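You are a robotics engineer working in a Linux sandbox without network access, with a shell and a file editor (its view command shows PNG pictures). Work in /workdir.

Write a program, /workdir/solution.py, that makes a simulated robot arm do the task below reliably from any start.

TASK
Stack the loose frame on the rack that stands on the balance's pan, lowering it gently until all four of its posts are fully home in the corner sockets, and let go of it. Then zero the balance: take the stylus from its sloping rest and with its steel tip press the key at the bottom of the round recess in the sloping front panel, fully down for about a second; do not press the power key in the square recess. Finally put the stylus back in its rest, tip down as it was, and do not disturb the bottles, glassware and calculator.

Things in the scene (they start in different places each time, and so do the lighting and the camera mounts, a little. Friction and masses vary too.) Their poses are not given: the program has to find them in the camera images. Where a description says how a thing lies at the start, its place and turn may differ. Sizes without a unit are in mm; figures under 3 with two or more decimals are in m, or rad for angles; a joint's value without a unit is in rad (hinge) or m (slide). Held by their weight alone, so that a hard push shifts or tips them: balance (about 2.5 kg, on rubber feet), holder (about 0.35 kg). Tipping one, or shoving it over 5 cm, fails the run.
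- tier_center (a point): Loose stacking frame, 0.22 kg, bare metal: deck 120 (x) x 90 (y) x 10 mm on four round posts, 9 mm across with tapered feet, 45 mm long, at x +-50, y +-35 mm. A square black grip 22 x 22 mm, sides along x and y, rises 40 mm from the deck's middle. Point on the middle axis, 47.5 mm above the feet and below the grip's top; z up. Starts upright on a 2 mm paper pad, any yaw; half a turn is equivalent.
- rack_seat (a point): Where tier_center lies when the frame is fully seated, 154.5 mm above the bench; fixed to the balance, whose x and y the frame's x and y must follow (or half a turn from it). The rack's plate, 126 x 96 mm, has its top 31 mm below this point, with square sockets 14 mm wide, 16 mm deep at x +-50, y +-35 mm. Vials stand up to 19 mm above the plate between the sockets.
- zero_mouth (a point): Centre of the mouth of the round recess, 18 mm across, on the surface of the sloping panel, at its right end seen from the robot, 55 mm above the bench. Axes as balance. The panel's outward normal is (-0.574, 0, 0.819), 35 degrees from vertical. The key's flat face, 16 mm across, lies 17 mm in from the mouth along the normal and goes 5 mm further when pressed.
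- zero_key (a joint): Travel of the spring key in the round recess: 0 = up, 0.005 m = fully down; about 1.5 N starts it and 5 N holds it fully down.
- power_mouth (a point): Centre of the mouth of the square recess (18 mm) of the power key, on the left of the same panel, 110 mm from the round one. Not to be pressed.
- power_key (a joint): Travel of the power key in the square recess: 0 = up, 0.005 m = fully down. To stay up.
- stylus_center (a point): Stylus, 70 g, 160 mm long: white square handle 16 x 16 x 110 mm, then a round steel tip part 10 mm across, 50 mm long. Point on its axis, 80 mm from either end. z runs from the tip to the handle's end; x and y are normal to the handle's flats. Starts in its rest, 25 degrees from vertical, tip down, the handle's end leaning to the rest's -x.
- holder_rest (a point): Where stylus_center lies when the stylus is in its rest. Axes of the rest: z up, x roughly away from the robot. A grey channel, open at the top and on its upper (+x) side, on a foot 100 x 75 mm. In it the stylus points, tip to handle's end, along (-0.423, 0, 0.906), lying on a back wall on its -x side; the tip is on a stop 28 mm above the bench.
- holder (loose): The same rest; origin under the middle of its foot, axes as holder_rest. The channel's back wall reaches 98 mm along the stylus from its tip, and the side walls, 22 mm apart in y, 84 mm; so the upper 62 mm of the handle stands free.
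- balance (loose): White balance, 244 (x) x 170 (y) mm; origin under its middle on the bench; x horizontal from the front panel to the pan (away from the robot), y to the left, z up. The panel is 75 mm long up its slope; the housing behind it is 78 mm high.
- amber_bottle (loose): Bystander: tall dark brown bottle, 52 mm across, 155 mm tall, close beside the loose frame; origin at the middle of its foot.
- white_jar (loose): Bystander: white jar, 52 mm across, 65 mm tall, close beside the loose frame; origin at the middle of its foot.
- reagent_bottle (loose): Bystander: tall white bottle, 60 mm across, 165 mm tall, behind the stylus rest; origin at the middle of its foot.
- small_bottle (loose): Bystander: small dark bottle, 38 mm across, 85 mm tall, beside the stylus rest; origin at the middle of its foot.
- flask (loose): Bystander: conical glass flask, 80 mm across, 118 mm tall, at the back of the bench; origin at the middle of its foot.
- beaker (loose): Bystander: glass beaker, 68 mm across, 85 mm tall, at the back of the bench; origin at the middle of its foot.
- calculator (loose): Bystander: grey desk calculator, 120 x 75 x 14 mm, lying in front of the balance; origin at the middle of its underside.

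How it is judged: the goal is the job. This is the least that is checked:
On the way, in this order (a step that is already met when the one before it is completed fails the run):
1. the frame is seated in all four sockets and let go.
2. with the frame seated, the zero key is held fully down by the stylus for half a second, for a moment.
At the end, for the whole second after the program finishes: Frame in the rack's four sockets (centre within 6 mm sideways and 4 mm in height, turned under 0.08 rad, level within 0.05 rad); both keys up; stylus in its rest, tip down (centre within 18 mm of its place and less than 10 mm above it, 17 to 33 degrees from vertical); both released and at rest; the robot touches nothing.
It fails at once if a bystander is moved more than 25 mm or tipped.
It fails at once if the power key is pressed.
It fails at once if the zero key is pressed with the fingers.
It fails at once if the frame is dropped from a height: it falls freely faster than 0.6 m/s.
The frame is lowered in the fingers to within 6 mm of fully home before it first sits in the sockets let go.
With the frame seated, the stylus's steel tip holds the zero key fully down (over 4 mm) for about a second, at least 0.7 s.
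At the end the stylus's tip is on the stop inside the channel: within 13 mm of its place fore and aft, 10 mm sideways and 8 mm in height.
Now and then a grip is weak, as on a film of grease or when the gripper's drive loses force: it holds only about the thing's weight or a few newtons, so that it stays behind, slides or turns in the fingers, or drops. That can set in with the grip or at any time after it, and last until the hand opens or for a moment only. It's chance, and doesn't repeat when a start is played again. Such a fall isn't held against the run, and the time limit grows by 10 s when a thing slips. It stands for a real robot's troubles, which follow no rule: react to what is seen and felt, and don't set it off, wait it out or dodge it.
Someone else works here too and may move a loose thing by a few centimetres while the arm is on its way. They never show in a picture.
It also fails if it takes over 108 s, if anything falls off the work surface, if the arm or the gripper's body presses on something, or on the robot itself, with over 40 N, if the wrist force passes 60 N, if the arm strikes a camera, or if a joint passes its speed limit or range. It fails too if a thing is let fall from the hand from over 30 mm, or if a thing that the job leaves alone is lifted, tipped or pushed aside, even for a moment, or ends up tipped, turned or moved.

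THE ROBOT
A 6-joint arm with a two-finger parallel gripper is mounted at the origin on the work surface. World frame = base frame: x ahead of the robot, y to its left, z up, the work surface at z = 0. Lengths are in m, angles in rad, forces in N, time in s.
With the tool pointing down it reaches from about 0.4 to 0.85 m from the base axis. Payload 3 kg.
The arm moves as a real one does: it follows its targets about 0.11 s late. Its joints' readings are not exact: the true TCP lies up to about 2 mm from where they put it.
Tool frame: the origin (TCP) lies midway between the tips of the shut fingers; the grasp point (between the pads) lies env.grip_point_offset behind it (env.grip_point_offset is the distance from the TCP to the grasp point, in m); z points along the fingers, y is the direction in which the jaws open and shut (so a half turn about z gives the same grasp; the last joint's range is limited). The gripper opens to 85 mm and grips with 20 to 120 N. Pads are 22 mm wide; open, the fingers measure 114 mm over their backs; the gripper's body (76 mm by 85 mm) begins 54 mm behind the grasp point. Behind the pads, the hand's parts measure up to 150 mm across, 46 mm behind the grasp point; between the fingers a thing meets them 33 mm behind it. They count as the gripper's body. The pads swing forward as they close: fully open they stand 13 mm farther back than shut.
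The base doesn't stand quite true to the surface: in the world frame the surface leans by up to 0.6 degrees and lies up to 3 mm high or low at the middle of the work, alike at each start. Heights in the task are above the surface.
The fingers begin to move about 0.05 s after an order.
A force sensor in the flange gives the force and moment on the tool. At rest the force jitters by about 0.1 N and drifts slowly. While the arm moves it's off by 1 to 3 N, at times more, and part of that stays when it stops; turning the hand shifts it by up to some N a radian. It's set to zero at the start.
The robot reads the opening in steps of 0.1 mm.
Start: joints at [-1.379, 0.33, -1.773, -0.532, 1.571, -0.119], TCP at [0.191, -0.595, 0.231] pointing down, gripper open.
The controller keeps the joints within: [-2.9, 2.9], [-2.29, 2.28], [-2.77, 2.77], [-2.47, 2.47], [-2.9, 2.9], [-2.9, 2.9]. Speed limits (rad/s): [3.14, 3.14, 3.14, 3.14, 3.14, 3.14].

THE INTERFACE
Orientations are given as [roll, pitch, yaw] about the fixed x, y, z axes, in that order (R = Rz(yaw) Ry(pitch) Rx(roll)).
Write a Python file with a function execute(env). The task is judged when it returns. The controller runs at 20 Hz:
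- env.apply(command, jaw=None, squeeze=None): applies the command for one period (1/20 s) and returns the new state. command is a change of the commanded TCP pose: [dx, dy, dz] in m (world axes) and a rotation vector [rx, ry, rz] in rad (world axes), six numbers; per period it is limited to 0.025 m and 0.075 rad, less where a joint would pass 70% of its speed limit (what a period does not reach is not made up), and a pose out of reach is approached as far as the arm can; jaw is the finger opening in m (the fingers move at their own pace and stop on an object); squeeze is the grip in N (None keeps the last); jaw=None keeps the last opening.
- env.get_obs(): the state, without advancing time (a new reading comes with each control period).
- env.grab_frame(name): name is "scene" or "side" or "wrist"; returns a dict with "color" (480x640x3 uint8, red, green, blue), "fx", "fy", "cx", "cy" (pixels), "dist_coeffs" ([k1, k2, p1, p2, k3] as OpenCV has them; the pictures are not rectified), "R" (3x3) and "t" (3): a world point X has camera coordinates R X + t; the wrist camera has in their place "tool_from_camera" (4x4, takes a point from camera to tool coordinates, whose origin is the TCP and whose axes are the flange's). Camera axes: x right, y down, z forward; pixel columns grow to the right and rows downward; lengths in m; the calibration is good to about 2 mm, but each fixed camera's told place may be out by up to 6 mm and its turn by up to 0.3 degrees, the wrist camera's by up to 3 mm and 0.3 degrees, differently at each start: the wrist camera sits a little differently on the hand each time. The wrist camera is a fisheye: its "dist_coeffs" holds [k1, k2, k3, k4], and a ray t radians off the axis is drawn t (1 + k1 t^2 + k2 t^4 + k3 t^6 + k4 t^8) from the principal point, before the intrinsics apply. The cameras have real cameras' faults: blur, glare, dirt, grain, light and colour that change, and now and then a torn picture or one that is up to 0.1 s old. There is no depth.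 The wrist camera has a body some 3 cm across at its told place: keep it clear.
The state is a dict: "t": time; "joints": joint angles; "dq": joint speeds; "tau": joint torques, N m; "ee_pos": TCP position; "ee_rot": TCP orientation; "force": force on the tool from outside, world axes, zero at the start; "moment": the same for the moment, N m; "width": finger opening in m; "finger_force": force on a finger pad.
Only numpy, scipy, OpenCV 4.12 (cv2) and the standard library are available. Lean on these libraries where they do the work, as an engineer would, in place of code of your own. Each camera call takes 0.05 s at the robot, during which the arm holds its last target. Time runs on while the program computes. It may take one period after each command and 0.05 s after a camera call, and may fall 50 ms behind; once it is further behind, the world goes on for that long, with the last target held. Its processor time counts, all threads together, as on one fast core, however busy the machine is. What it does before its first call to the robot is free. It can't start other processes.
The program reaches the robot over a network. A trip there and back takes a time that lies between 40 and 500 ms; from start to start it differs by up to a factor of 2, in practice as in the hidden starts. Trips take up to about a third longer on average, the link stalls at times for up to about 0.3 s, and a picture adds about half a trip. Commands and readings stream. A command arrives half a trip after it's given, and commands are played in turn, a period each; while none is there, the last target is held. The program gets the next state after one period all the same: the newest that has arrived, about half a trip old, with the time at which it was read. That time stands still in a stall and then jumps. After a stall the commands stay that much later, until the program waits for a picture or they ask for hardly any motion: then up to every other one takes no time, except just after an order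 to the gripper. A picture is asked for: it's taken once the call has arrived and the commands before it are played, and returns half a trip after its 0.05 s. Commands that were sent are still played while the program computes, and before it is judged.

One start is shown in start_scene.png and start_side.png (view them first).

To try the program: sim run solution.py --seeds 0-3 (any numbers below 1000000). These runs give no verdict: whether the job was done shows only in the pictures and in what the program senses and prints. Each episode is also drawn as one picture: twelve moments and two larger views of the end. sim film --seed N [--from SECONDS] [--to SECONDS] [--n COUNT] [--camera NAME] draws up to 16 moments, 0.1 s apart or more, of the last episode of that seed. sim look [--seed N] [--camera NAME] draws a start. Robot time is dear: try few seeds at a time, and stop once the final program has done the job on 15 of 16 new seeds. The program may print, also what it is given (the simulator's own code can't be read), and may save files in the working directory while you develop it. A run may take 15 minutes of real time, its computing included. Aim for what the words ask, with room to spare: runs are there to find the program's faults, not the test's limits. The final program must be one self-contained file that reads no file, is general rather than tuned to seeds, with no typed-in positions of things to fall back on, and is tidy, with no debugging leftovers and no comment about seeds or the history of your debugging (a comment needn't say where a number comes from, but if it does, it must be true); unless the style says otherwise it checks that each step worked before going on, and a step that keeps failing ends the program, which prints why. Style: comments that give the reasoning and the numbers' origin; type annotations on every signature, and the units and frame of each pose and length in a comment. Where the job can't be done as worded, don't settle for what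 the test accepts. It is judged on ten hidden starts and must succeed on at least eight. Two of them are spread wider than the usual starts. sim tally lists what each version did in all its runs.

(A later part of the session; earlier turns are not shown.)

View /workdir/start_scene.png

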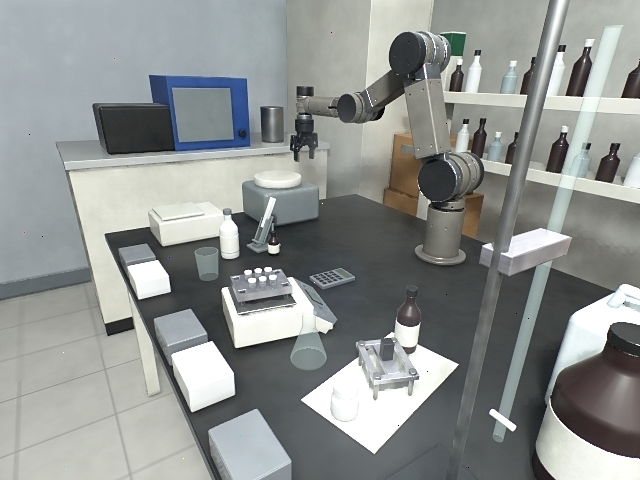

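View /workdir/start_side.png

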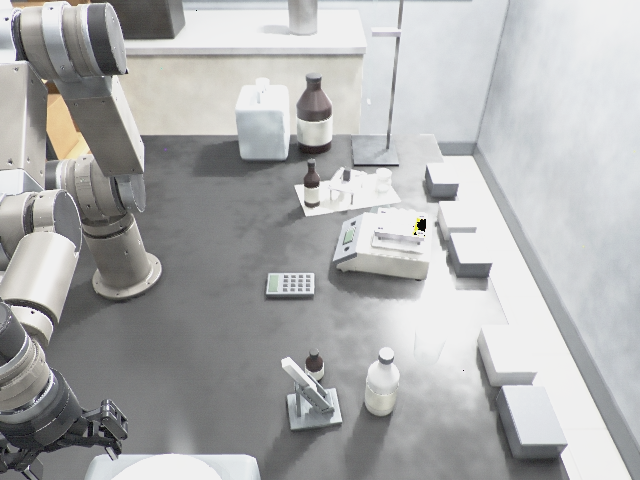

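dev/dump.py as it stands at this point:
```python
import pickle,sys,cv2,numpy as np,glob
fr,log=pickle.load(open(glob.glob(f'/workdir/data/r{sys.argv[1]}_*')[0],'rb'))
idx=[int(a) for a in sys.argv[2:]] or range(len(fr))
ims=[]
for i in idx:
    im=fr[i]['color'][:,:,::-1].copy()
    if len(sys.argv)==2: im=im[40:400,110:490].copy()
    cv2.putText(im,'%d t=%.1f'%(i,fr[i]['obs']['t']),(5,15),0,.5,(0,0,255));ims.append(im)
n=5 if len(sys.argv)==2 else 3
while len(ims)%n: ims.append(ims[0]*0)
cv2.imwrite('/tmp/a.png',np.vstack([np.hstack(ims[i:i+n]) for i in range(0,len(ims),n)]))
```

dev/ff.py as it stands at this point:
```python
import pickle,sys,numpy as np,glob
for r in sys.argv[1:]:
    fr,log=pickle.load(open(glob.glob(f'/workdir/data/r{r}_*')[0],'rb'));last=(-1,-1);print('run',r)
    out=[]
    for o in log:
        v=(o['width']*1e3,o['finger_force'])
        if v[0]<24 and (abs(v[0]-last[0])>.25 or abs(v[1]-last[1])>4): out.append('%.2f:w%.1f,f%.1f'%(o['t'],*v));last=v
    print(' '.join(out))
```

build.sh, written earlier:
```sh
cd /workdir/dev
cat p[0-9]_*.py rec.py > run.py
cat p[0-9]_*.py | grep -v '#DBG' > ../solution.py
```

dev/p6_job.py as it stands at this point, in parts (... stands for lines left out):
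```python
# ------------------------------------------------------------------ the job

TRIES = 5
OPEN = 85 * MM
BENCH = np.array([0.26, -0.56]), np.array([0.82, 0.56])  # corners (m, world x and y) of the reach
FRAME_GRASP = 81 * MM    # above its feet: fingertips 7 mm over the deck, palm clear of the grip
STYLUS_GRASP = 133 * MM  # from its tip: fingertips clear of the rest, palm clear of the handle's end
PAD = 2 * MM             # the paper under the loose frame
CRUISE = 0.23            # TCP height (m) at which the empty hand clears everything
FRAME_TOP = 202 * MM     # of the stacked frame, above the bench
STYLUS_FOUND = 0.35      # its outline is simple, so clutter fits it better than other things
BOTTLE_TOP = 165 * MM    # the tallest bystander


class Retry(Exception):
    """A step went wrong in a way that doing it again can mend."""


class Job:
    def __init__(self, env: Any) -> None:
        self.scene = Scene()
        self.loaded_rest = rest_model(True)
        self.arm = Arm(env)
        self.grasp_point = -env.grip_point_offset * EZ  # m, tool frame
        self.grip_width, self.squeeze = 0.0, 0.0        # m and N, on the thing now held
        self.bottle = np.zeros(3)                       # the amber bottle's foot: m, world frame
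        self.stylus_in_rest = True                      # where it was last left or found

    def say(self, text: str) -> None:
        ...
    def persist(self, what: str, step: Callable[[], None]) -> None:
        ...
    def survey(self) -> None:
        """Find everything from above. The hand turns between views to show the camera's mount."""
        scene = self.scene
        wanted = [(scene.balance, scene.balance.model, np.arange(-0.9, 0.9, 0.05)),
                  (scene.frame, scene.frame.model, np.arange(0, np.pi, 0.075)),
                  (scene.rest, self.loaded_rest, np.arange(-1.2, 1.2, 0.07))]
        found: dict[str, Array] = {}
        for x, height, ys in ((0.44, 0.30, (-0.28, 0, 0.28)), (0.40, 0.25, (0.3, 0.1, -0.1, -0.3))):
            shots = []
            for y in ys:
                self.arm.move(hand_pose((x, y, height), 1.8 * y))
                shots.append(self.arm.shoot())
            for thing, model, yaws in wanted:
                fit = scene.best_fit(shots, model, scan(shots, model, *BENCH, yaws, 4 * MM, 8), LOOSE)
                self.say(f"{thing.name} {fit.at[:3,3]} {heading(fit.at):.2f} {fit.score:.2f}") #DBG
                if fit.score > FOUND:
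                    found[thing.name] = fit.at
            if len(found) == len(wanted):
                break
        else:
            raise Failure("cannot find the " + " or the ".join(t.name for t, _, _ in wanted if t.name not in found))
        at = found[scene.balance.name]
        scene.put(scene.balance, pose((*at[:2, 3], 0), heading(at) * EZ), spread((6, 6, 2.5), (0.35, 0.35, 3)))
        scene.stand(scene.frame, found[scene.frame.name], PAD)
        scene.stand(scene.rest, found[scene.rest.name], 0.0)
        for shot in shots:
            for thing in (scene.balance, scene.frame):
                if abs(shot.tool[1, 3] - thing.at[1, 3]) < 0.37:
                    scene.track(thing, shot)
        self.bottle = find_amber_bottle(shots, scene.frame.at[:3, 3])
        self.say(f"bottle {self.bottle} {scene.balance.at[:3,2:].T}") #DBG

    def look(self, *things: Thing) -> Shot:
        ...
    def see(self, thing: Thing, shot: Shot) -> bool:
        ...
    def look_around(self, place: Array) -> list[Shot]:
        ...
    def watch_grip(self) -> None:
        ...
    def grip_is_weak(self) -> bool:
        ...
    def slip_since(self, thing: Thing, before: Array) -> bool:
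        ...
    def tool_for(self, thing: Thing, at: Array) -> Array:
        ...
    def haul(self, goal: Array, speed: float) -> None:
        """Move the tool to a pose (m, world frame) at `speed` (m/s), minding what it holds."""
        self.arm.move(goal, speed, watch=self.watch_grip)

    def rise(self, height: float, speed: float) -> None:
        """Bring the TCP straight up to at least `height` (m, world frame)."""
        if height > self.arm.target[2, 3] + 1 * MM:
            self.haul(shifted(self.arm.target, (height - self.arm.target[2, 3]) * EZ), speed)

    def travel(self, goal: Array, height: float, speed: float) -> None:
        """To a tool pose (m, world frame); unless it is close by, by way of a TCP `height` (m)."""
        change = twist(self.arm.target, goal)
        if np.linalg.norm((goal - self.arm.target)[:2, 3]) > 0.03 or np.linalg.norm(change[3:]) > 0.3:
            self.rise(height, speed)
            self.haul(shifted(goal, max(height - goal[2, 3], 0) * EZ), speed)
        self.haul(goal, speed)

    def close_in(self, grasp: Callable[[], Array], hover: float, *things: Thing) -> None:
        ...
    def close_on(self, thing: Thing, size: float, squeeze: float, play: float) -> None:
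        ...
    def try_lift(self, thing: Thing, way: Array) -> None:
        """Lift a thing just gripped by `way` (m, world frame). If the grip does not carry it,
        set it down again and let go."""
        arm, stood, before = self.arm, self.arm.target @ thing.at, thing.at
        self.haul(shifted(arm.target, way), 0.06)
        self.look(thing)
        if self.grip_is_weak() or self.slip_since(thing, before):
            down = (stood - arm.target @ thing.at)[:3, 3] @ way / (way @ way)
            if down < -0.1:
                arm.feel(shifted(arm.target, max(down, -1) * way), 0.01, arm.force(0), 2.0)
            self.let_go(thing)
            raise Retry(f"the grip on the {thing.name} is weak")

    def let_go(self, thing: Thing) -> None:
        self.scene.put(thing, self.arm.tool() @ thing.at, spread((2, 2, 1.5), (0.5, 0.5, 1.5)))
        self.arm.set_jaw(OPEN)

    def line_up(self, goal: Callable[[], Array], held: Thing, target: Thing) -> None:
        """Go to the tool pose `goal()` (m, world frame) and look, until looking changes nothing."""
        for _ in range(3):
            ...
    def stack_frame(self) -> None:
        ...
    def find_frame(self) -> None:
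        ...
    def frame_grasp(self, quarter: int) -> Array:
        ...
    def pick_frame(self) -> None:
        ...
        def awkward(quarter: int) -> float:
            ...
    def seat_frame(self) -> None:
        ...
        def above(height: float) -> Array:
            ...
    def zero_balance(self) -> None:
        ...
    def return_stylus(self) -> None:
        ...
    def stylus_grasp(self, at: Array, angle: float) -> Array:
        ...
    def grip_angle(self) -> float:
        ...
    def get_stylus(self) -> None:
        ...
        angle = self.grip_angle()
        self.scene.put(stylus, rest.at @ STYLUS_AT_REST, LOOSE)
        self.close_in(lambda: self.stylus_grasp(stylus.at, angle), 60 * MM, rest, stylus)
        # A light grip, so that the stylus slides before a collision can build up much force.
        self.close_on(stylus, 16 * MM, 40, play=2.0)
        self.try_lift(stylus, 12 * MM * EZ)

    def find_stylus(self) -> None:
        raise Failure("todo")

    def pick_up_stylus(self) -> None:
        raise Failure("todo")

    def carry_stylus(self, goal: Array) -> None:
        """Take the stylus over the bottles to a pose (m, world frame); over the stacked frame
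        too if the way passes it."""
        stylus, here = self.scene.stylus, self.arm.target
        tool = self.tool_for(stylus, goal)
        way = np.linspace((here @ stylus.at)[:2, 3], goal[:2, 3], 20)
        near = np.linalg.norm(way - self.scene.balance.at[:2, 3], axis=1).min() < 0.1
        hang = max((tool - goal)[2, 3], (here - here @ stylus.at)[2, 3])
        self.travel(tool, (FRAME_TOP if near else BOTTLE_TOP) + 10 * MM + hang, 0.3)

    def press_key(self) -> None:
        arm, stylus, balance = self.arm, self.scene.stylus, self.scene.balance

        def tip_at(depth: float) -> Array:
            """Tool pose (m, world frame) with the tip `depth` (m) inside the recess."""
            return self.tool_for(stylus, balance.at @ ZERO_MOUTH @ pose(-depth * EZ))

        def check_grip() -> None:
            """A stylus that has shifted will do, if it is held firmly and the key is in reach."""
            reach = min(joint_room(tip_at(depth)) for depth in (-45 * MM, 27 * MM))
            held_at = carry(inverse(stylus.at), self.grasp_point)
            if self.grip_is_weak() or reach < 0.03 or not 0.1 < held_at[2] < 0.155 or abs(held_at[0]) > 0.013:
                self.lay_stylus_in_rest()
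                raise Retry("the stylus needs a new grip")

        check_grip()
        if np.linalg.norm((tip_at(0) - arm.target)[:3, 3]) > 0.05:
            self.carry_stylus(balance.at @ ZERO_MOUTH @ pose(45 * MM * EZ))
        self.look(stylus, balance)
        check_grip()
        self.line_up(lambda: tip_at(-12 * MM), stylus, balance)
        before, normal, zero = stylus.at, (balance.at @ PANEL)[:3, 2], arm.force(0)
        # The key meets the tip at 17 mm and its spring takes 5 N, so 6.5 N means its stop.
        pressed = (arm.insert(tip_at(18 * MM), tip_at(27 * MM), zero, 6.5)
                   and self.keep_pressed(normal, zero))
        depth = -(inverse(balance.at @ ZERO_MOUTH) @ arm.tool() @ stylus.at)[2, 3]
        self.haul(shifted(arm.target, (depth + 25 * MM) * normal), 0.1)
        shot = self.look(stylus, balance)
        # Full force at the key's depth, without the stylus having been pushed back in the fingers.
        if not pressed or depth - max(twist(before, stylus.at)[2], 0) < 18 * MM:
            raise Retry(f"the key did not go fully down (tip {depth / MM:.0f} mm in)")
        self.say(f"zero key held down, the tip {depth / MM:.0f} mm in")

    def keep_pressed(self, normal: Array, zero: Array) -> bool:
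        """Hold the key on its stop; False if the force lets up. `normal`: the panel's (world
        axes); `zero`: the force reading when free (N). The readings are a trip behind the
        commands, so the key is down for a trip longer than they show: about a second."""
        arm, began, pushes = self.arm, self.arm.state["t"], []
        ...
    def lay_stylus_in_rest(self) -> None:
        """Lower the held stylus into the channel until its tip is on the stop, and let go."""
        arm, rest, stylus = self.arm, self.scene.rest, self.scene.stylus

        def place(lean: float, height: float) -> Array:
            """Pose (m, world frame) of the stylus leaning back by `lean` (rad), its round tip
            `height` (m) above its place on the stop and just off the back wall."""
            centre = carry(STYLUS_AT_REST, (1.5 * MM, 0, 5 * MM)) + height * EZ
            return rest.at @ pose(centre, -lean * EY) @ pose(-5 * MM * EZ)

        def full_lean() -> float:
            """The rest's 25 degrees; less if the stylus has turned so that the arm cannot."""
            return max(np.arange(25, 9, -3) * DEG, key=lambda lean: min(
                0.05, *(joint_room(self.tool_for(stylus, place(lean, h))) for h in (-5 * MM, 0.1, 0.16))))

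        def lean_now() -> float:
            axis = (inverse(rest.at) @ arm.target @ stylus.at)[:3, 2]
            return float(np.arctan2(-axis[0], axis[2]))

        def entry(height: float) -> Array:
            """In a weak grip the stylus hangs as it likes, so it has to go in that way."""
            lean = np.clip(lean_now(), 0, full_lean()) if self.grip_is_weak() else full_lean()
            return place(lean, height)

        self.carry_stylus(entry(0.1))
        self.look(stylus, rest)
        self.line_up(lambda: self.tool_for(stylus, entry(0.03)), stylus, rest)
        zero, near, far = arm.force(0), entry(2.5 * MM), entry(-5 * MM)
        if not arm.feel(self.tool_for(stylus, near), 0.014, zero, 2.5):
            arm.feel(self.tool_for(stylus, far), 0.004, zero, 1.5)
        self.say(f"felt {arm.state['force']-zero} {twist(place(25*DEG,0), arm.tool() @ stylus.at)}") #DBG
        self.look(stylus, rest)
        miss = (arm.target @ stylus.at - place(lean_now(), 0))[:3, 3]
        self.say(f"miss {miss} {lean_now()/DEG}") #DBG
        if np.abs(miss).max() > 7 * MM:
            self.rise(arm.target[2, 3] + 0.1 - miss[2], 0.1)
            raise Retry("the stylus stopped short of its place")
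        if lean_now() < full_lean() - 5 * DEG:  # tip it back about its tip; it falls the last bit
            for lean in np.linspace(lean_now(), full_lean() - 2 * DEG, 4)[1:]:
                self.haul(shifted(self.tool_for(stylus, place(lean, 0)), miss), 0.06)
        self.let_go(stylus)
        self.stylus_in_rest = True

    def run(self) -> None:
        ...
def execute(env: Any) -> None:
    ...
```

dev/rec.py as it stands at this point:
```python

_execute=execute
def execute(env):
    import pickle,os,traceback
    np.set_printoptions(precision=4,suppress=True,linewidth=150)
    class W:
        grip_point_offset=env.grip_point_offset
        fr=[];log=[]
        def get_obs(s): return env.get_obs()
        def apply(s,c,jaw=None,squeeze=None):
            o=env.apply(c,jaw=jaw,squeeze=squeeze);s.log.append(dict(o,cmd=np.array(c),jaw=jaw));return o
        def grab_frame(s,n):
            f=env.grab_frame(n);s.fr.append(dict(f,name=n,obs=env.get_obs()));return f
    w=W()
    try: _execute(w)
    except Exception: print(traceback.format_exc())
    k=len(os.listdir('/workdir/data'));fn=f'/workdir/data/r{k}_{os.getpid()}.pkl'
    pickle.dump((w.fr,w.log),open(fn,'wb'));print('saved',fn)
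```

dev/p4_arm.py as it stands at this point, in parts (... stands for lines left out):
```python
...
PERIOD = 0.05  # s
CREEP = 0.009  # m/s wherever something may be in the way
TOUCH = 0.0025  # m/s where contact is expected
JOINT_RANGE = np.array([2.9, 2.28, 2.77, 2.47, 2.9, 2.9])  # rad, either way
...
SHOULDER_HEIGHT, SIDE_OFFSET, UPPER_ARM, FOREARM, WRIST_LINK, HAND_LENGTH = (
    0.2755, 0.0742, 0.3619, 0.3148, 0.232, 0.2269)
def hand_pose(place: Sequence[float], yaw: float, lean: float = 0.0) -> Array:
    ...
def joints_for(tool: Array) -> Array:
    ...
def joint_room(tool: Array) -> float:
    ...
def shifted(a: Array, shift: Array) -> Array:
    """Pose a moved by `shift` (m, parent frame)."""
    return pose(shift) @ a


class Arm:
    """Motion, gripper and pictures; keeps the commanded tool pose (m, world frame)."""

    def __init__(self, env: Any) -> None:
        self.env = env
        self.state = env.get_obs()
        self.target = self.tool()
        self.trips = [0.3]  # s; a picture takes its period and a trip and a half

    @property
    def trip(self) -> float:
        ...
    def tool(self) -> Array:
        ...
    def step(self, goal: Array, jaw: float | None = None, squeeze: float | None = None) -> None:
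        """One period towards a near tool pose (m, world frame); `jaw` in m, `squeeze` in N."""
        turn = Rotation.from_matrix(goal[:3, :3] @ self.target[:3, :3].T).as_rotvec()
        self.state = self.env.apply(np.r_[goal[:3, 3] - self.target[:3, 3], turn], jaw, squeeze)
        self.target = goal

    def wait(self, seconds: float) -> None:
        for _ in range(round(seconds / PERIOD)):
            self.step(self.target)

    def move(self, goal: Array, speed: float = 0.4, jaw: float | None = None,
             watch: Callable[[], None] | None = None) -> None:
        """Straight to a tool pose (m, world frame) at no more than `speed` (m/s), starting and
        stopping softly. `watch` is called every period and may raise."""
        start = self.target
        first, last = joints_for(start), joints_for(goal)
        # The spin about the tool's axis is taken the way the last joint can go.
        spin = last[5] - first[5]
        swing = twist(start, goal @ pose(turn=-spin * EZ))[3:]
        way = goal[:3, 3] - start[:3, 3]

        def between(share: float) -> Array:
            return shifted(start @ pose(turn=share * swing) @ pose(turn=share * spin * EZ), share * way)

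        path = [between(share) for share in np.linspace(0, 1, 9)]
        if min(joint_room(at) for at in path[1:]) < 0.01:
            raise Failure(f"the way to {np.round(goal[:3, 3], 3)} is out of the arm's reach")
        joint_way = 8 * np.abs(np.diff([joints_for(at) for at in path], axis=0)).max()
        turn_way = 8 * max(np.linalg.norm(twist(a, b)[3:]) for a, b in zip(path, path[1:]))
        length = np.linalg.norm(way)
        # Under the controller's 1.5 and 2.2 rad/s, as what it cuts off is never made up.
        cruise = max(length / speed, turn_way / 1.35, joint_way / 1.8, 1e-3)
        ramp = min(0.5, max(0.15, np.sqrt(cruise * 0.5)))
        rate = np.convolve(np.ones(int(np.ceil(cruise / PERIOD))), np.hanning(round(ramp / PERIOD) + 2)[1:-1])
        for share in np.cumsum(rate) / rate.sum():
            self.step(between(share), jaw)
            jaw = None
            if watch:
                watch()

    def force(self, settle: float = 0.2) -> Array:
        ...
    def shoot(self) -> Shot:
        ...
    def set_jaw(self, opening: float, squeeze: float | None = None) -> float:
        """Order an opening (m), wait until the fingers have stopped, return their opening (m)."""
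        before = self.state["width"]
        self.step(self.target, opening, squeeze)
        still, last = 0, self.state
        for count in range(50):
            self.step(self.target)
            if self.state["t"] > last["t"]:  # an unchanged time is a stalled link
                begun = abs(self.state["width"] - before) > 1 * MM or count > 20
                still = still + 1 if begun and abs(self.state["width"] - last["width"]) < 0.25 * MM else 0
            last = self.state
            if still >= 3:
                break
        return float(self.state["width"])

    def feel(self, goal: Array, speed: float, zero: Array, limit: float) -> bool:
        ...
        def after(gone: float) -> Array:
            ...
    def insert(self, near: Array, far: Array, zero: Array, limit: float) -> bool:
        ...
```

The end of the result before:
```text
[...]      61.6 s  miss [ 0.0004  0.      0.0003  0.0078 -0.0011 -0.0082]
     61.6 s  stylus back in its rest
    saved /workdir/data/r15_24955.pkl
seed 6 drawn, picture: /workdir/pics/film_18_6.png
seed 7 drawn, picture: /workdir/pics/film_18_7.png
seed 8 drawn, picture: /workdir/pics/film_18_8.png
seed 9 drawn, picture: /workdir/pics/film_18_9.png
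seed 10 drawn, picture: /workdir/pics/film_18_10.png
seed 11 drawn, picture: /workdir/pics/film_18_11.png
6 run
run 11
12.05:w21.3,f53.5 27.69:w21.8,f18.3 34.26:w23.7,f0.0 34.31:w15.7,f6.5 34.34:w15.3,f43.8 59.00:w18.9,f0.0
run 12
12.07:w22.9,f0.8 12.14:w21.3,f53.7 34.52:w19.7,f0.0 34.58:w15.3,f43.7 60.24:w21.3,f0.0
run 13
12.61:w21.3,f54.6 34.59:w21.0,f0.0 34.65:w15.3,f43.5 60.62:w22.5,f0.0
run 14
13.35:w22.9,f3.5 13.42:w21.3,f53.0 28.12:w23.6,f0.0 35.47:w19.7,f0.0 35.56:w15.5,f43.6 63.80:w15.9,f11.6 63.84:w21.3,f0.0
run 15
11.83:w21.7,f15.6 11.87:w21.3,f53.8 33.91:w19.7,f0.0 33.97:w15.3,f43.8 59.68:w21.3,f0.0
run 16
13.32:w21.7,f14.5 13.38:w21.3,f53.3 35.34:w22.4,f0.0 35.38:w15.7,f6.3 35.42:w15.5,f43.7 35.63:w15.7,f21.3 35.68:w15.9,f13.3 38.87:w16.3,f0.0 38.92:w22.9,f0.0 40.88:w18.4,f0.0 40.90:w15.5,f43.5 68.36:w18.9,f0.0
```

```bash
cd /workdir/dev; python3 - <<'E'
s=open('p6_job.py').read()
a=s.index("    def find_stylus(");b=s.index("    def carry_stylus(")
s=s[:a]+'''    def find_stylus(self) -> None:
        """Find a stylus that has fallen: back into its rest, into the recess, or onto the bench."""
        scene, stylus = self.scene, self.scene.stylus
        place = carry(stylus.at, 0.06 * EZ)
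        shots = self.look_around(place)
        flat = pose((0.105, 0, 8 * MM), -90 * DEG * EY)  # lying, the handle's middle at the origin
        starts = scan(shots, stylus.model, place[:2] - 0.25, place[:2] + 0.25,
                      np.arange(0, 2 * np.pi, 0.06), 3 * MM, 8, flat)
        starts += [at @ pose(0.21 * EZ, np.pi * EX) for at in starts]  # the handle alone has no front
        starts += [scene.balance.at @ ZERO_MOUTH @ pose(-17 * MM * EZ, -sag * DEG * EY) for sag in (0, 7, 14, 21)]
        home = scene.rest.at @ STYLUS_AT_REST
        fit = scene.best_fit(shots, stylus.model, [home, *starts], spread((4, 6, 6), (3, 4, 2)),
                             scene.others(stylus, shots[0]))
        self.say(f"refound {fit.at[:3,3]} {fit.at[:3,2]} {fit.score}") #DBG
        if fit.score < STYLUS_FOUND:
            raise Failure("the stylus has fallen and is not to be seen")
        scene.put(stylus, fit.at, LOOSE)
        miss = twist(home, fit.at)
        self.stylus_in_rest = bool(np.abs(miss[:3]).max() < 7 * MM and np.abs(miss[3:5]).max() < 6 * DEG)

    def pick_up_stylus(self) -> None:
        """Pick up a stylus that is not in its rest."""
        arm, stylus = self.arm, self.scene.stylus

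        def grasp(angle: float) -> Array:
            """Tool pose (m, world frame) with the fingertips just short of the handle's axis, and
            so clear of the bench, at `angle` (rad) to it."""
            return stylus.at @ hand_pose((1.5 * MM, 0, 115 * MM), 0, -angle)

        # Steep enough for the hand to clear the bench, flat enough to serve at the key and the rest.
        angles = [angle for angle in np.array([60, 55, 65, 70]) * DEG
                  if min(joint_room(shifted(grasp(angle), h * EZ)) for h in (0, 0.1, 0.3)) > 0.05]
        if not angles:
            raise Failure("the stylus has fallen where the arm cannot grip it")
        self.travel(shifted(grasp(angles[0]), 0.1 * EZ), CRUISE, 0.4)
        arm.set_jaw(40 * MM)
        self.look(stylus)
        arm.move(shifted(grasp(angles[0]), 0.1 * EZ), 0.1)
        zero = arm.force(0)
        # It may lie close to other things, so the fingers feel their way down.
        if (arm.feel(shifted(grasp(angles[0]), 12 * MM * EZ), 0.04, zero, 5.0)
                or arm.feel(grasp(angles[0]), CREEP, zero, 4.0) and arm.target[2, 3] > grasp(angles[0])[2, 3] + 4 * MM):
            self.rise(CRUISE, 0.2)
            raise Failure("something is in the way of the fallen stylus")
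        self.close_on(stylus, 16 * MM, 60, play=2.0)
        lying = stylus.at[2, 2] > -0.5 and (arm.target @ stylus.at)[2, 2] < 0.3
        self.try_lift(stylus, 12 * MM * EZ if lying else 25 * MM * (arm.target @ stylus.at)[:3, 2])

'''+s[b:]
s=s.replace("lying = stylus.at[2, 2] > -0.5 and (arm.target @ stylus.at)[2, 2] < 0.3\n        self.try_lift(stylus, 12 * MM * EZ if lying else 25 * MM * (arm.target @ stylus.at)[:3, 2])","axis = (arm.target @ stylus.at)[:3, 2]  # if it is not lying it has to be drawn out lengthwise\n        self.try_lift(stylus, 12 * MM * EZ if axis[2] < 0.3 else 25 * MM * axis)")
s=s.replace("abs(held_at[0]) > 0.013","abs(held_at[0]) > 0.022")
open('p6_job.py','w').write(s)
s=open('rec.py').read()
s=s.replace("            o=env.apply(c,jaw=jaw,squeeze=squeeze)","""            t=s.log[-1]['t'] if s.log else 0
            if jaw==0.0: s.grips.append(t)
            if FAULT and len(s.grips)>=FAULT[0] and s.n<=FAULT[3] and t>s.grips[FAULT[0]-1]+FAULT[1]:
                if s.n==0: jaw=FAULT[2];print('FAULT at',t)
                if s.n==FAULT[3]: jaw=0.0
                s.n+=1
            o=env.apply(c,jaw=jaw,squeeze=squeeze)""").replace("fr=[];log=[]","fr=[];log=[];grips=[];n=0").replace("_execute=execute","FAULT=None\n_execute=execute")
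open('rec.py','w').write(s)
E
sh build.sh; cd ..; f(){ sed "s/^FAULT=None/FAULT=($2)/" dev/run.py > dev/fault$1.py; sim run dev/fault$1.py --seeds $1 > /tmp/f$1.txt; }; f 6 2,4.5,0.022,6; f 8 2,7,0.022,6;  grep -hv '   corr\|   track\|   held\|^     \[' /tmp/f6.txt /tmp/f8.txt
```

```text
seed 6: ran (44.92 s, 4.0 s of it while the program computed)
  peaks (forces smoothed over 0.04 s; joint_speed as a share of its limit): {'wrist_N': 9.5, 'joint_speed': 0.5}
  printed:
      5.7 s  balance [ 0.611  -0.0345  0.0017] -0.06 0.56
      5.7 s  frame [0.456  0.4201 0.005 ] 1.58 0.40
      5.7 s  stylus rest [ 0.5232 -0.2587 -0.0003] 0.23 0.43
      5.7 s  bottle [0.5632 0.4022 0.    ] [[-0.0013 -0.0036  1.    ]
     12.2 s  grip 0.021252 53.647372126579285
       stop [-0.7243  0.0487  4.8368] [ 0.0002 -0.0001  0.0036]
     26.2 s  felt [-0.7243  0.0487  4.8368] [ 0.0003 -0.0002 -0.0014 -0.0013 -0.0009  0.001 ]
     26.7 s  miss [ 0.0004 -0.0005 -0.0016 -0.0034 -0.0014  0.0003]
     28.8 s  miss [-0.0001 -0.0002 -0.0011  0.001  -0.0006  0.0014]
     28.8 s  frame seated
     34.7 s  grip 0.015318 43.67974877357483
    FAULT at 38.1833
     39.3 s  zero the balance: the stylus slipped out of the fingers
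     43.1 s  refound [ 0.271  -0.1243  0.0117] [-0.9726  0.2302 -0.032 ] 0.6152796368352486
     43.1 s  giving up: the stylus has fallen where the arm cannot grip it
    saved /workdir/data/r17_31384.pkl
seed 6 drawn, picture: /workdir/pics/film_19_6.png
1 run
seed 8: ran (54.82 s, 4.3 s of it while the program computed)
  peaks (forces smoothed over 0.04 s; joint_speed as a share of its limit): {'wrist_N': 7.02, 'joint_speed': 0.47}
  printed:
      5.4 s  balance [0.5672 0.0045 0.0007] 0.12 0.63
      5.4 s  frame [0.3934 0.3506 0.0031] 2.48 0.49
      5.4 s  stylus rest [ 0.4417 -0.3538 -0.0024] -0.17 0.53
      5.4 s  bottle [0.5272 0.3481 0.    ] [[-0.0003 -0.0017  1.    ]
     12.7 s  grip 0.021252 54.28455591201782
       stop [-1.1169 -0.6462  5.1032] [ 0.0002 -0.      0.0036]
     26.3 s  felt [-1.1169 -0.6462  5.1032] [-0.0003  0.0001 -0.0014  0.0008  0.0021  0.0007]
     26.8 s  miss [-0.0006  0.0005 -0.0014  0.0008  0.003   0.001 ]
     29.0 s  miss [ 0.0011  0.0013 -0.0025  0.0014 -0.0037 -0.0021]
     29.0 s  frame seated
     34.4 s  grip 0.015318 43.417729139328
    FAULT at 40.675
     48.5 s  zero the balance: the stylus slipped out of the fingers
     53.0 s  refound [ 0.3807 -0.0511  0.0079] [-0.9335 -0.358  -0.0226] 0.5176441666071528
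     53.0 s  giving up: the stylus has fallen where the arm cannot grip it
    saved /workdir/data/r18_335.pkl
seed 8 drawn, picture: /workdir/pics/film_20_8.png
1 run
```

```bash
cd /workdir; python3 dev/dump.py 17 13 14; cp /tmp/a.png /tmp/b.png; python3 dev/dump.py 18 13 14 15 16 17; python3 dev/ff.py 18; grep -A14 FAULT /tmp/f8.txt; sim film --seed 6 --from 38.2 --to 39.7 --n 8 --camera side
```

View /tmp/a.png

View /workdir/pics/film_19_6.png

```text
run 18
12.44:w21.7,f15.1 12.51:w21.3,f54.3 27.25:w21.8,f19.1 34.17:w18.4,f0.0 34.22:w15.3,f43.5 40.92:w21.4,f0.0 40.94:w21.8,f0.0 41.23:w18.5,f0.0 41.27:w12.4,f0.0 41.33:w3.7,f0.0 41.38:w0.1,f0.0 48.77:w3.6,f0.0 48.83:w10.8,f0.0 48.88:w18.4,f0.0
    FAULT at 40.675
     48.5 s  zero the balance: the stylus slipped out of the fingers
     53.0 s  refound [ 0.3807 -0.0511  0.0079] [-0.9335 -0.358  -0.0226] 0.5176441666071528
     53.0 s  giving up: the stylus has fallen where the arm cannot grip it
    saved /workdir/data/r18_335.pkl
seed 8 drawn, picture: /workdir/pics/film_20_8.png
1 run
picture: /workdir/pics/part_1_6.png
Traceback (most recent call last):
  File "/workdir/dev/dump.py", line 6, in <module>
    im=fr[i]['color'][:,:,::-1].copy()
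       ~~^^^
IndexError: list index out of range
```

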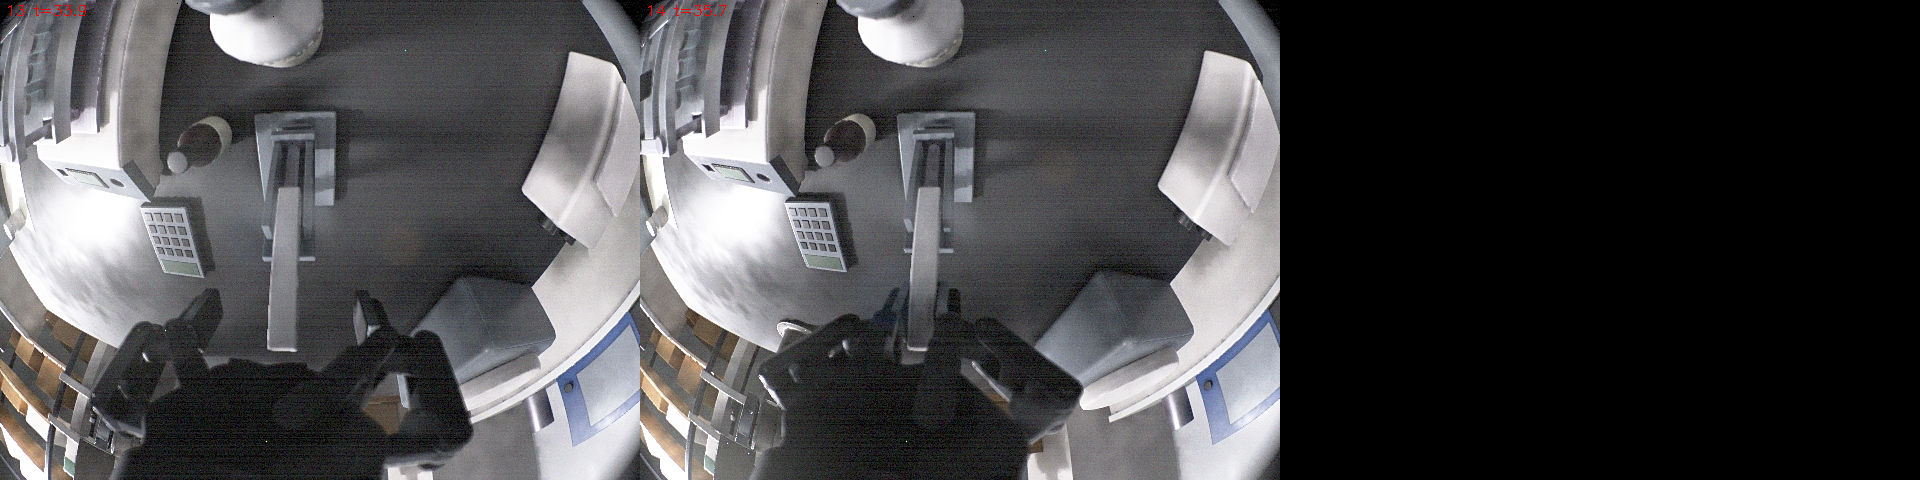

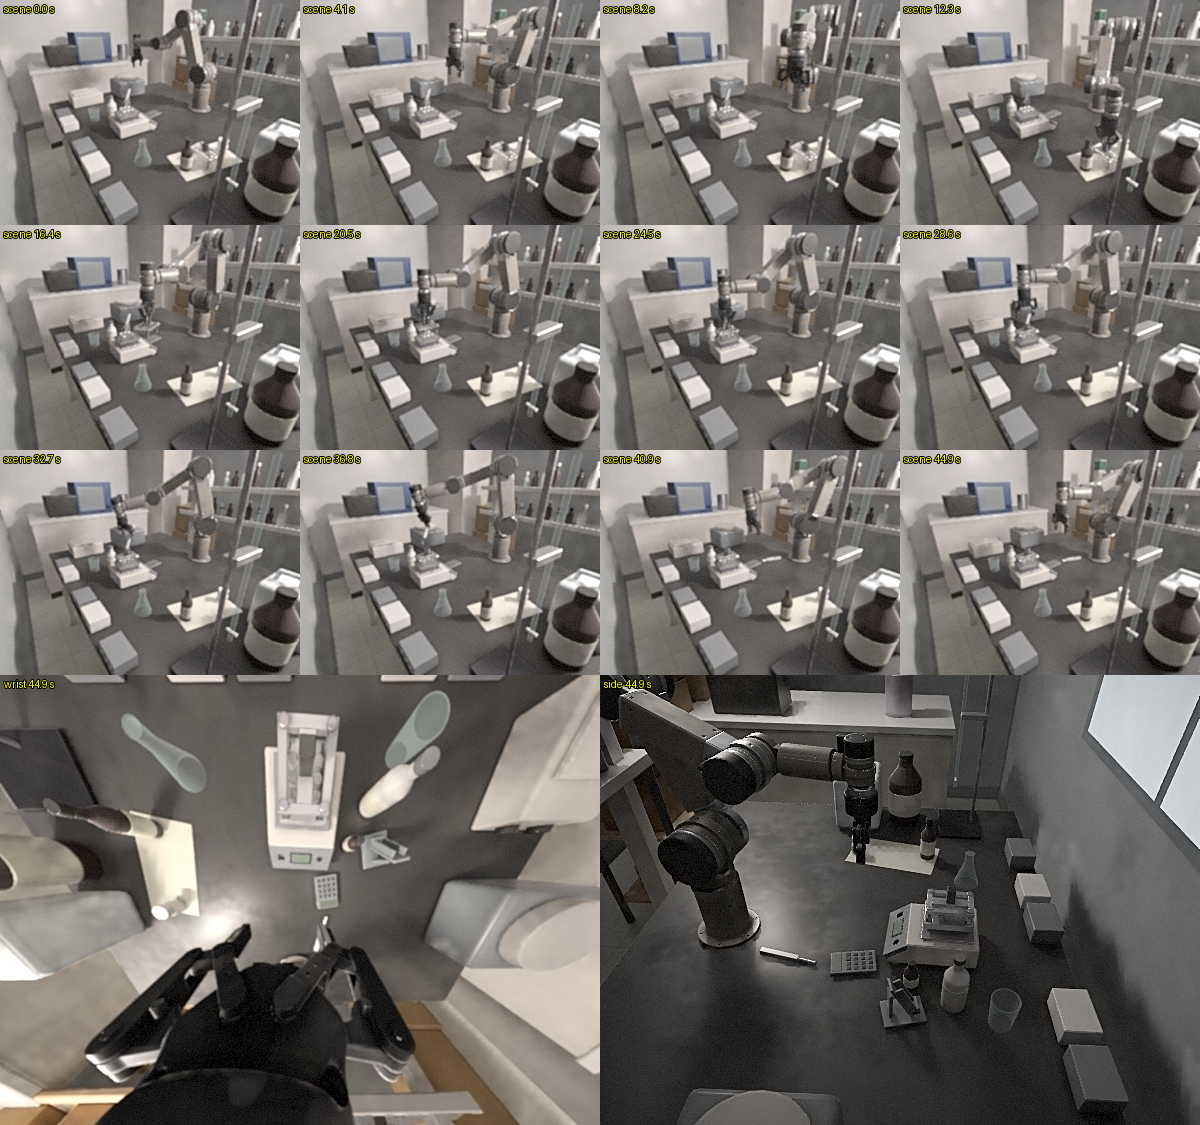

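```bash
cd /workdir/dev; python3 - <<'E'
import re
s=open('p4_arm.py').read()
s=s.replace('''    def __init__(self, env: Any) -> None:
        self.env = env
''','''    def __init__(self, env: Any, watch: Callable[[], None]) -> None:
        """`watch` is called on every new reading, and may raise to break off a motion."""
        self.env, self.watch = env, watch
''').replace("        self.target = goal\n","        self.target = goal\n        self.watch()\n")
s=s.replace('''    def move(self, goal: Array, speed: float = 0.4, jaw: float | None = None,
             watch: Callable[[], None] | None = None) -> None:''','''    def move(self, goal: Array, speed: float = 0.4) -> None:''').replace(" `watch` is called every period and may raise.\"\"\"\n        start","\"\"\"\n        start")
s=s.replace('''            self.step(between(share), jaw)
            jaw = None
            if watch:
                watch()
''','''            self.step(between(share))
''')
s=s.replace('''        before = self.state["width"]
''','''        before = self.state["width"]
        if abs(opening - before) < 1.5 * MM:
            return float(before)
''')
open('p4_arm.py','w').write(s)

s=open('p6_job.py').read()
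s=s.replace("Arm(env)","Arm(env, self.watch_grip)")
a=s.index("    def haul(");b=s.index("    def rise(");s=s[:a]+s[b:]
s=s.replace("self.haul(","self.arm.move(")
a=s.index("    def pick_up_stylus(");b=s.index("    def carry_stylus(")
s=s[:a]+'''    def can_visit(self, tool: Array) -> bool:
        """Whether the hand can come straight down to a low tool pose (m, world frame)."""
        if min(joint_room(shifted(tool, height * EZ)) for height in (0, 0.1, 0.2, 0.3)) < 0.05:
            return False
        balance, rest = self.scene.balance.at, self.scene.rest.at
        keep_out = [  # pose, then the low and high corners (mm) of a box in it
            (np.eye(4), (-2000, -2000, -50), (2000, 2000, 0)),
            (balance, (-162, -85, 0), (82, 85, 78)),
            (balance, (-67, -65, 0), (67, 65, 202)),
            (rest, (-70, -38, 0), (30, 38, 120)),
            (rest, (-40, -125, 0), (60, 125, 85)),  # the small bottle is on one side or the other
            (rest, (70, -70, 0), (190, 70, 165)),   # and the reagent bottle is behind
            (pose(self.bottle), (-30, -30, 0), (30, 30, 155))]
        # The hand as balls (mm, tool frame): camera, knuckles, body and wrist.
        centres = carry(tool, MM * np.array([(82, 21, -143), (0, 50, -65), (0, -50, -65), (0, 0, -110), (0, 0, -190)]))
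        radii = MM * np.array([30, 25, 25, 50, 55])
        for at, low, high in keep_out:
            local = carry(inverse(at), centres) / MM
            if (np.linalg.norm(local - np.clip(local, low, high), axis=1) * MM < radii).any():
                return False
        return True

    def first_grasp(self, at: Array, grasps: Sequence[Array]) -> Array | None:
        """The first of `grasps` (m, stylus frame) that works on a stylus at `at` (m, world frame)."""
        return next((grasp for grasp in grasps if self.can_visit(at @ grasp)), None)

    def pick_up_stylus(self) -> None:
        """Pick up a stylus that is not in its rest."""
        stylus = self.scene.stylus
        grasp = self.first_grasp(stylus.at, WORKING_GRASPS)
        self.grip_fallen_stylus(self.lay_stylus_on_pad() if grasp is None else grasp, look=grasp is not None)
        axis = (self.arm.target @ stylus.at)[:3, 2]  # if it is not lying it has to be drawn out lengthwise
        self.try_lift(stylus, 12 * MM * EZ if axis[2] < 0.3 else 25 * MM * axis)

    def lay_stylus_on_pad(self) -> Array:
        """Move a stylus that lies badly to where the frame stood, the one place known to be free,
        across the line to the bottle. Returns the grasp (m, stylus frame) that then works."""
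        arm, stylus = self.arm, self.scene.stylus
        across = np.arctan2(*(self.bottle - self.pad)[1::-1]) + np.pi / 2
        places = [pose(self.pad, (across + turn * DEG) * EZ) @ pose((0.08, 0, 8 * MM), -90 * DEG * EY)
                  for turn in (0, 180, 25, -25, 205, 155)]
        plans = ((grasp, place) for grasp in MOVING_GRASPS if self.can_visit(stylus.at @ grasp)
                 for place in places
                 if self.can_visit(place @ grasp) and self.first_grasp(place, WORKING_GRASPS) is not None)
        grasp, place = next(plans, (None, None))
        if grasp is None:
            raise Failure("the stylus has fallen where the arm cannot grip it")
        self.grip_fallen_stylus(grasp, look=True)
        down = self.tool_for(stylus, place)
        self.travel(shifted(down, 8 * MM * EZ), CRUISE, 0.3)
        arm.feel(shifted(down, -3 * MM * EZ), 0.006, arm.force(0), 2.0)
        self.let_go(stylus, NARROW)
        self.rise(0.1, 0.25)
        return self.first_grasp(place, WORKING_GRASPS)

    def grip_fallen_stylus(self, grasp: Array, look: bool) -> None:
        """Close the fingers on the stylus with the tool at `grasp` (m, stylus frame). Without
        `look` it has just been put down there, white on white, and is best known from that."""
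        arm, stylus = self.arm, self.scene.stylus
        self.travel(shifted(stylus.at @ grasp, (0.1 if look else 0.04) * EZ), CRUISE if look else 0.19, 0.4)
        if look:
            arm.set_jaw(NARROW)
            self.look(stylus)
            arm.move(shifted(stylus.at @ grasp, 0.08 * EZ), 0.1)
        goal, zero = stylus.at @ grasp, arm.force(0)
        # It may lie close to other things, so the fingers feel their way down.
        if not arm.feel(shifted(goal, 18 * MM * EZ), 0.04, zero, 5.0):
            arm.feel(goal, CREEP, zero, 4.0)
        if arm.target[2, 3] > goal[2, 3] + 4 * MM:
            self.rise(CRUISE, 0.2)
            raise Failure("something is in the way of the fallen stylus")
        self.close_on(stylus, 16 * MM, 60, play=2.0)

'''+s[b:]
s=s.replace("def let_go(self, thing: Thing) -> None:\n","def let_go(self, thing: Thing, opening: float = OPEN) -> None:\n        \"\"\"Open the fingers to `opening` (m) and note where the thing was left.\"\"\"\n").replace("(0.5, 0.5, 1.5)))\n        self.arm.set_jaw(OPEN)","(0.5, 0.5, 1.5)))\n        self.arm.set_jaw(opening)")
s=s.replace("            self.let_go(thing)\n","            self.let_go(thing, OPEN if arm.target[2, 3] > 0.04 else NARROW)\n")
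s=s.replace("OPEN = 85 * MM\n","OPEN = 85 * MM\nNARROW = 40 * MM         # opening near the bench, from which the pads swing only 3 mm forward\n")
s=s.replace("\n\n\nclass Retry",'''

# Tool poses (m, stylus frame, x up) for a fallen stylus: the fingertips stop just short of its
# axis, and so clear the bench. Those for work are steep enough for the hand to clear the bench
# and flat enough to serve at the key and the rest; those for moving it hold it at its middle.
WORKING_GRASPS = [hand_pose((1.5 * MM, 0, 115 * MM), 0, -angle * DEG) for angle in (60, 55, 65, 70)]
MOVING_GRASPS = [hand_pose((1.5 * MM, 0, along * MM), 0, -angle * DEG) @ pose(turn=spin * EZ)
                 for angle in (90, 100, 80, 110, 120, 128) for along in (75, 62, 100) for spin in (0, np.pi)]


class Retry''')
s=s.replace("        self.stylus_in_rest = True       ","        self.pad = np.zeros(3)                          # the paper under the frame's start, likewise\n        self.stylus_in_rest = True       ")
s=s.replace("        self.bottle = find_amber_bottle(shots, scene.frame.at[:3, 3])","        self.pad = scene.frame.at[:3, 3].copy()\n        self.bottle = find_amber_bottle(shots, self.pad)")
open('p6_job.py','w').write(s)
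E
sh build.sh; cd ..; cat > dev/f.sh <<'E'
cd /workdir
sed "s/^FAULT=None/FAULT=($2)/" dev/run.py > dev/fault$1.py; sim run dev/fault$1.py --seeds $1 > /tmp/f$1.txt
head -2 /tmp/f$1.txt; grep -A999 FAULT /tmp/f$1.txt | grep -v '   corr\|   track\|^     \[' | cut -c1-150
E
sh dev/f.sh 6 2,4.5,0.022,6 > /tmp/1 & sh dev/f.sh 8 2,7,0.022,6 > /tmp/2 &  sh dev/f.sh 9 2,4,0.0160,330 > /tmp/3; wait; cat /tmp/1 /tmp/2 /tmp/3
```

```text
seed 6: ran (83.2 s, 5.85 s of it while the program computed)
  peaks (forces smoothed over 0.04 s; joint_speed as a share of its limit): {'wrist_N': 9.1, 'joint_speed': 0.48}
    FAULT at 19.6333
     20.3 s  stack the frame: the frame slipped out of the fingers
     24.9 s  refound [0.54   0.1774 0.0011] [0.0025 0.0007 1.    ] 0.5983676258337567
     29.6 s  grip 0.021252 51.08650088310242
       held frame 0.56 0.56 [ 0.6 -0.2  0.3 -0.1 -0.3  0. ]
       held frame 0.45 0.46 [ 0.8 -0.2  1.2 -0.1 -0.4 -0.1]
       held frame 0.45 0.46 [ 0.7 -0.3  1.1 -0.1 -0.5 -0.2]
       stop [-0.9927  0.5642  4.9018] [0.0003 0.     0.0042]
     42.3 s  felt [-0.9927  0.5642  4.9018] [ 0.0004  0.0001 -0.0008  0.0003 -0.0023 -0.0002]
       held frame 0.5 0.5 [ 0.6  0.5  0.7  0.1 -0.4 -0. ]
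     42.8 s  miss [ 0.0007 -0.     -0.0008  0.0006 -0.0052 -0.0002]
     45.0 s  miss [ 0.0009  0.0003 -0.0007  0.0024 -0.0051 -0.0016]
     45.0 s  frame seated
     50.0 s  grip 0.015318 43.46595883369446
       held stylus 0.36 0.49 [-6.5 -0.5 -5.2 -0.4  0.7  0. ]
     53.3 s  zero the balance: the grip on the stylus is weak
     55.1 s  grip 0.015318 43.45303773880005
       held stylus 0.51 0.56 [ 3.4 -0.4  1.  -0.3 -3.2 -0.1]
       held stylus 0.57 0.59 [ 0.3 -0.   0.3 -0.2 -0.   0. ]
       held stylus 0.46 0.48 [-0.3 -0.2 -0.1 -0.3  0.4  0.1]
       stop [-4.0864 -0.3065  6.621 ] [-0.0026 -0.      0.0044]
     69.1 s  push [ 7.8  8.3  9.4  9.7  9.7  9.7  9.7  9.7  9.6 10.  10.   9.7 10.1  9.7 10. ]
       held stylus 0.51 0.52 [ 0.1 -0.1  0.2 -0.2  0.4  0.1]
     70.6 s  zero key held down, the tip 22 mm in
       held stylus 0.43 0.45 [-2.7  0.3  0.4  0.1  3.  -0.1]
       held stylus 0.55 0.55 [-0.2  0.2  0.1 -0.1  0.2 -0.1]
     79.1 s  felt [-1.5986 -0.387   4.1813] [ 0.0007 -0.0002  0.0008 -0.0007 -0.0017 -0.0004]
       held stylus 0.5 0.52 [-2.9  0.2  0.3  0.1  2.9 -0.1]
     79.5 s  miss [-0.0005  0.0001 -0.0002] 24.93865876741133
     81.7 s  miss [ 0.0001  0.0003  0.      0.0011 -0.0003 -0.0092]
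     81.7 s  stylus back in its rest
    saved /workdir/data/r20_2184.pkl
seed 6 drawn, picture: /workdir/pics/film_23_6.png
1 run
seed 8: stopped at 118.01 s: out of time (118.01 s, 6.32 s of it while the program computed)
  peaks (forces smoothed over 0.04 s; joint_speed as a share of its limit): {'wrist_N': 58.08, 'joint_speed': 0.54}
    FAULT at 40.675
     41.3 s  zero the balance: the stylus slipped out of the fingers
     44.8 s  refound [ 0.3751 -0.0347  0.0086] [-0.8633 -0.504  -0.0282] 0.5314853126060447
     54.2 s  grip 0.013661999999999999 59.32697098469362
     54.7 s  zero the balance: the stylus slipped out of the fingers
     59.9 s  refound [ 0.373  -0.0308  0.0095] [-0.8542 -0.5193 -0.026 ] 0.5185081420739928
     69.0 s  grip 0.013661999999999999 58.580653332173824
     83.8 s  grip 0.013524 58.53646695613861
       held stylus 0.4 0.48 [-13.5   0.8  -2.5   0.3   5.2  -0.1]
       held stylus 0.56 0.61 [16.9 -1.2  4.7 -0.6 -7.5  0.1]
       held stylus 0.55 0.56 [ 3.7  0.1  0.1 -0.4 -3.3  0.1]
       stop [-13.177   -1.3202  18.662 ] [-0.0139 -0.0022  0.02  ]
     94.1 s  push [22.9 36.5 40.6 58.2 63.2 43.7 39.2 40.9 40.9 40.8 41.  41.1 40.9 41.1]
       held stylus 0.58 0.59 [ 4.6 -0.2  1.2 -0.3 -1.9  0.2]
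     95.3 s  zero the balance: the key did not go fully down (tip 4 mm in)
       held stylus 0.51 0.6 [11.9 -1.2  2.6 -0.4 -4.8  0. ]
       held stylus 0.66 0.72 [ 1.9 -1.1  0.8 -0.6 -0.2 -0.1]
    104.6 s  felt [-1.1719  0.5346  3.6875] [ 0.0003 -0.0004  0.0004 -0.0006 -0.0009  0.0007]
       held stylus 0.53 0.61 [-8.9  0.5 -0.7 -0.1  4.3  0. ]
    105.2 s  miss [-0.0071  0.0015 -0.0043] 20.998377996626544
    106.8 s  zero the balance: the stylus stopped short of its place
       held stylus 0.6 0.65 [ 8.9 -0.6  1.6 -0.6 -4.4  0.1]
       held stylus 0.56 0.58 [-0.8  0.5 -0.2 -0.1  0.1  0.1]
seed 8 drawn, picture: /workdir/pics/film_21_8.png
1 run
seed 9: ran (54.43 s, 6.01 s of it while the program computed)
  peaks (forces smoothed over 0.04 s; joint_speed as a share of its limit): {'wrist_N': 10.06, 'joint_speed': 0.5}
    FAULT at 36.95
       held stylus 0.06 0.1 [-62.8  -0.9  34.8  -0.1  31.9   0.1]
       held stylus 0.07 0.09 [-54.   -2.7  29.4  -0.4  28.3   0.1]
       held stylus 0.06 0.09 [-53.9  -2.7  29.4  -0.4  28.2   0.1]
     39.8 s  zero the balance: lost sight of the stylus
       held stylus 0.14 0.26 [ 63.3  -0.5  31.2   0.  -35.2  -0. ]
       held stylus 0.01 0.11 [-91.5  -1.6  39.5  -0.   44.7   0.1]
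       held stylus 0.01 0.06 [13.9  0.5 -8.2 -0.1 -5.8 -0. ]
       held stylus 0.01 0.03 [ 13.1   0.6 -10.7  -0.1  -5.4  -0. ]
     45.6 s  zero the balance: lost sight of the stylus
       held stylus 0.03 0.14 [-5.9  0.  11.5 -0.   5.8  0. ]
       held stylus 0.03 0.13 [-12.1   0.5  12.2  -0.1   6.5   0. ]
       held stylus 0.02 0.12 [-12.8   0.5  12.2  -0.1   6.8   0. ]
     48.1 s  zero the balance: lost sight of the stylus
       held stylus 0.03 0.12 [-19.3   0.9  13.7   0.    9.4   0. ]
       held stylus 0.02 0.12 [-19.3   0.9  13.7   0.    9.4   0. ]
       held stylus 0.02 0.12 [-19.5   0.6  13.7   0.    9.3   0. ]
     50.7 s  zero the balance: lost sight of the stylus
       held stylus 0.02 0.11 [-21.5   1.   15.6   0.1  14.   -0. ]
       held stylus 0.03 0.12 [-12.    0.4  11.9  -0.    6.3   0. ]
       held stylus 0.03 0.12 [-11.6   0.6  11.9  -0.    6.2   0. ]
     52.9 s  zero the balance: lost sight of the stylus
     52.9 s  giving up: could not zero the balance in 5 tries
    saved /workdir/data/r19_2180.pkl
seed 9 drawn, picture: /workdir/pics/film_22_9.png
1 run
```

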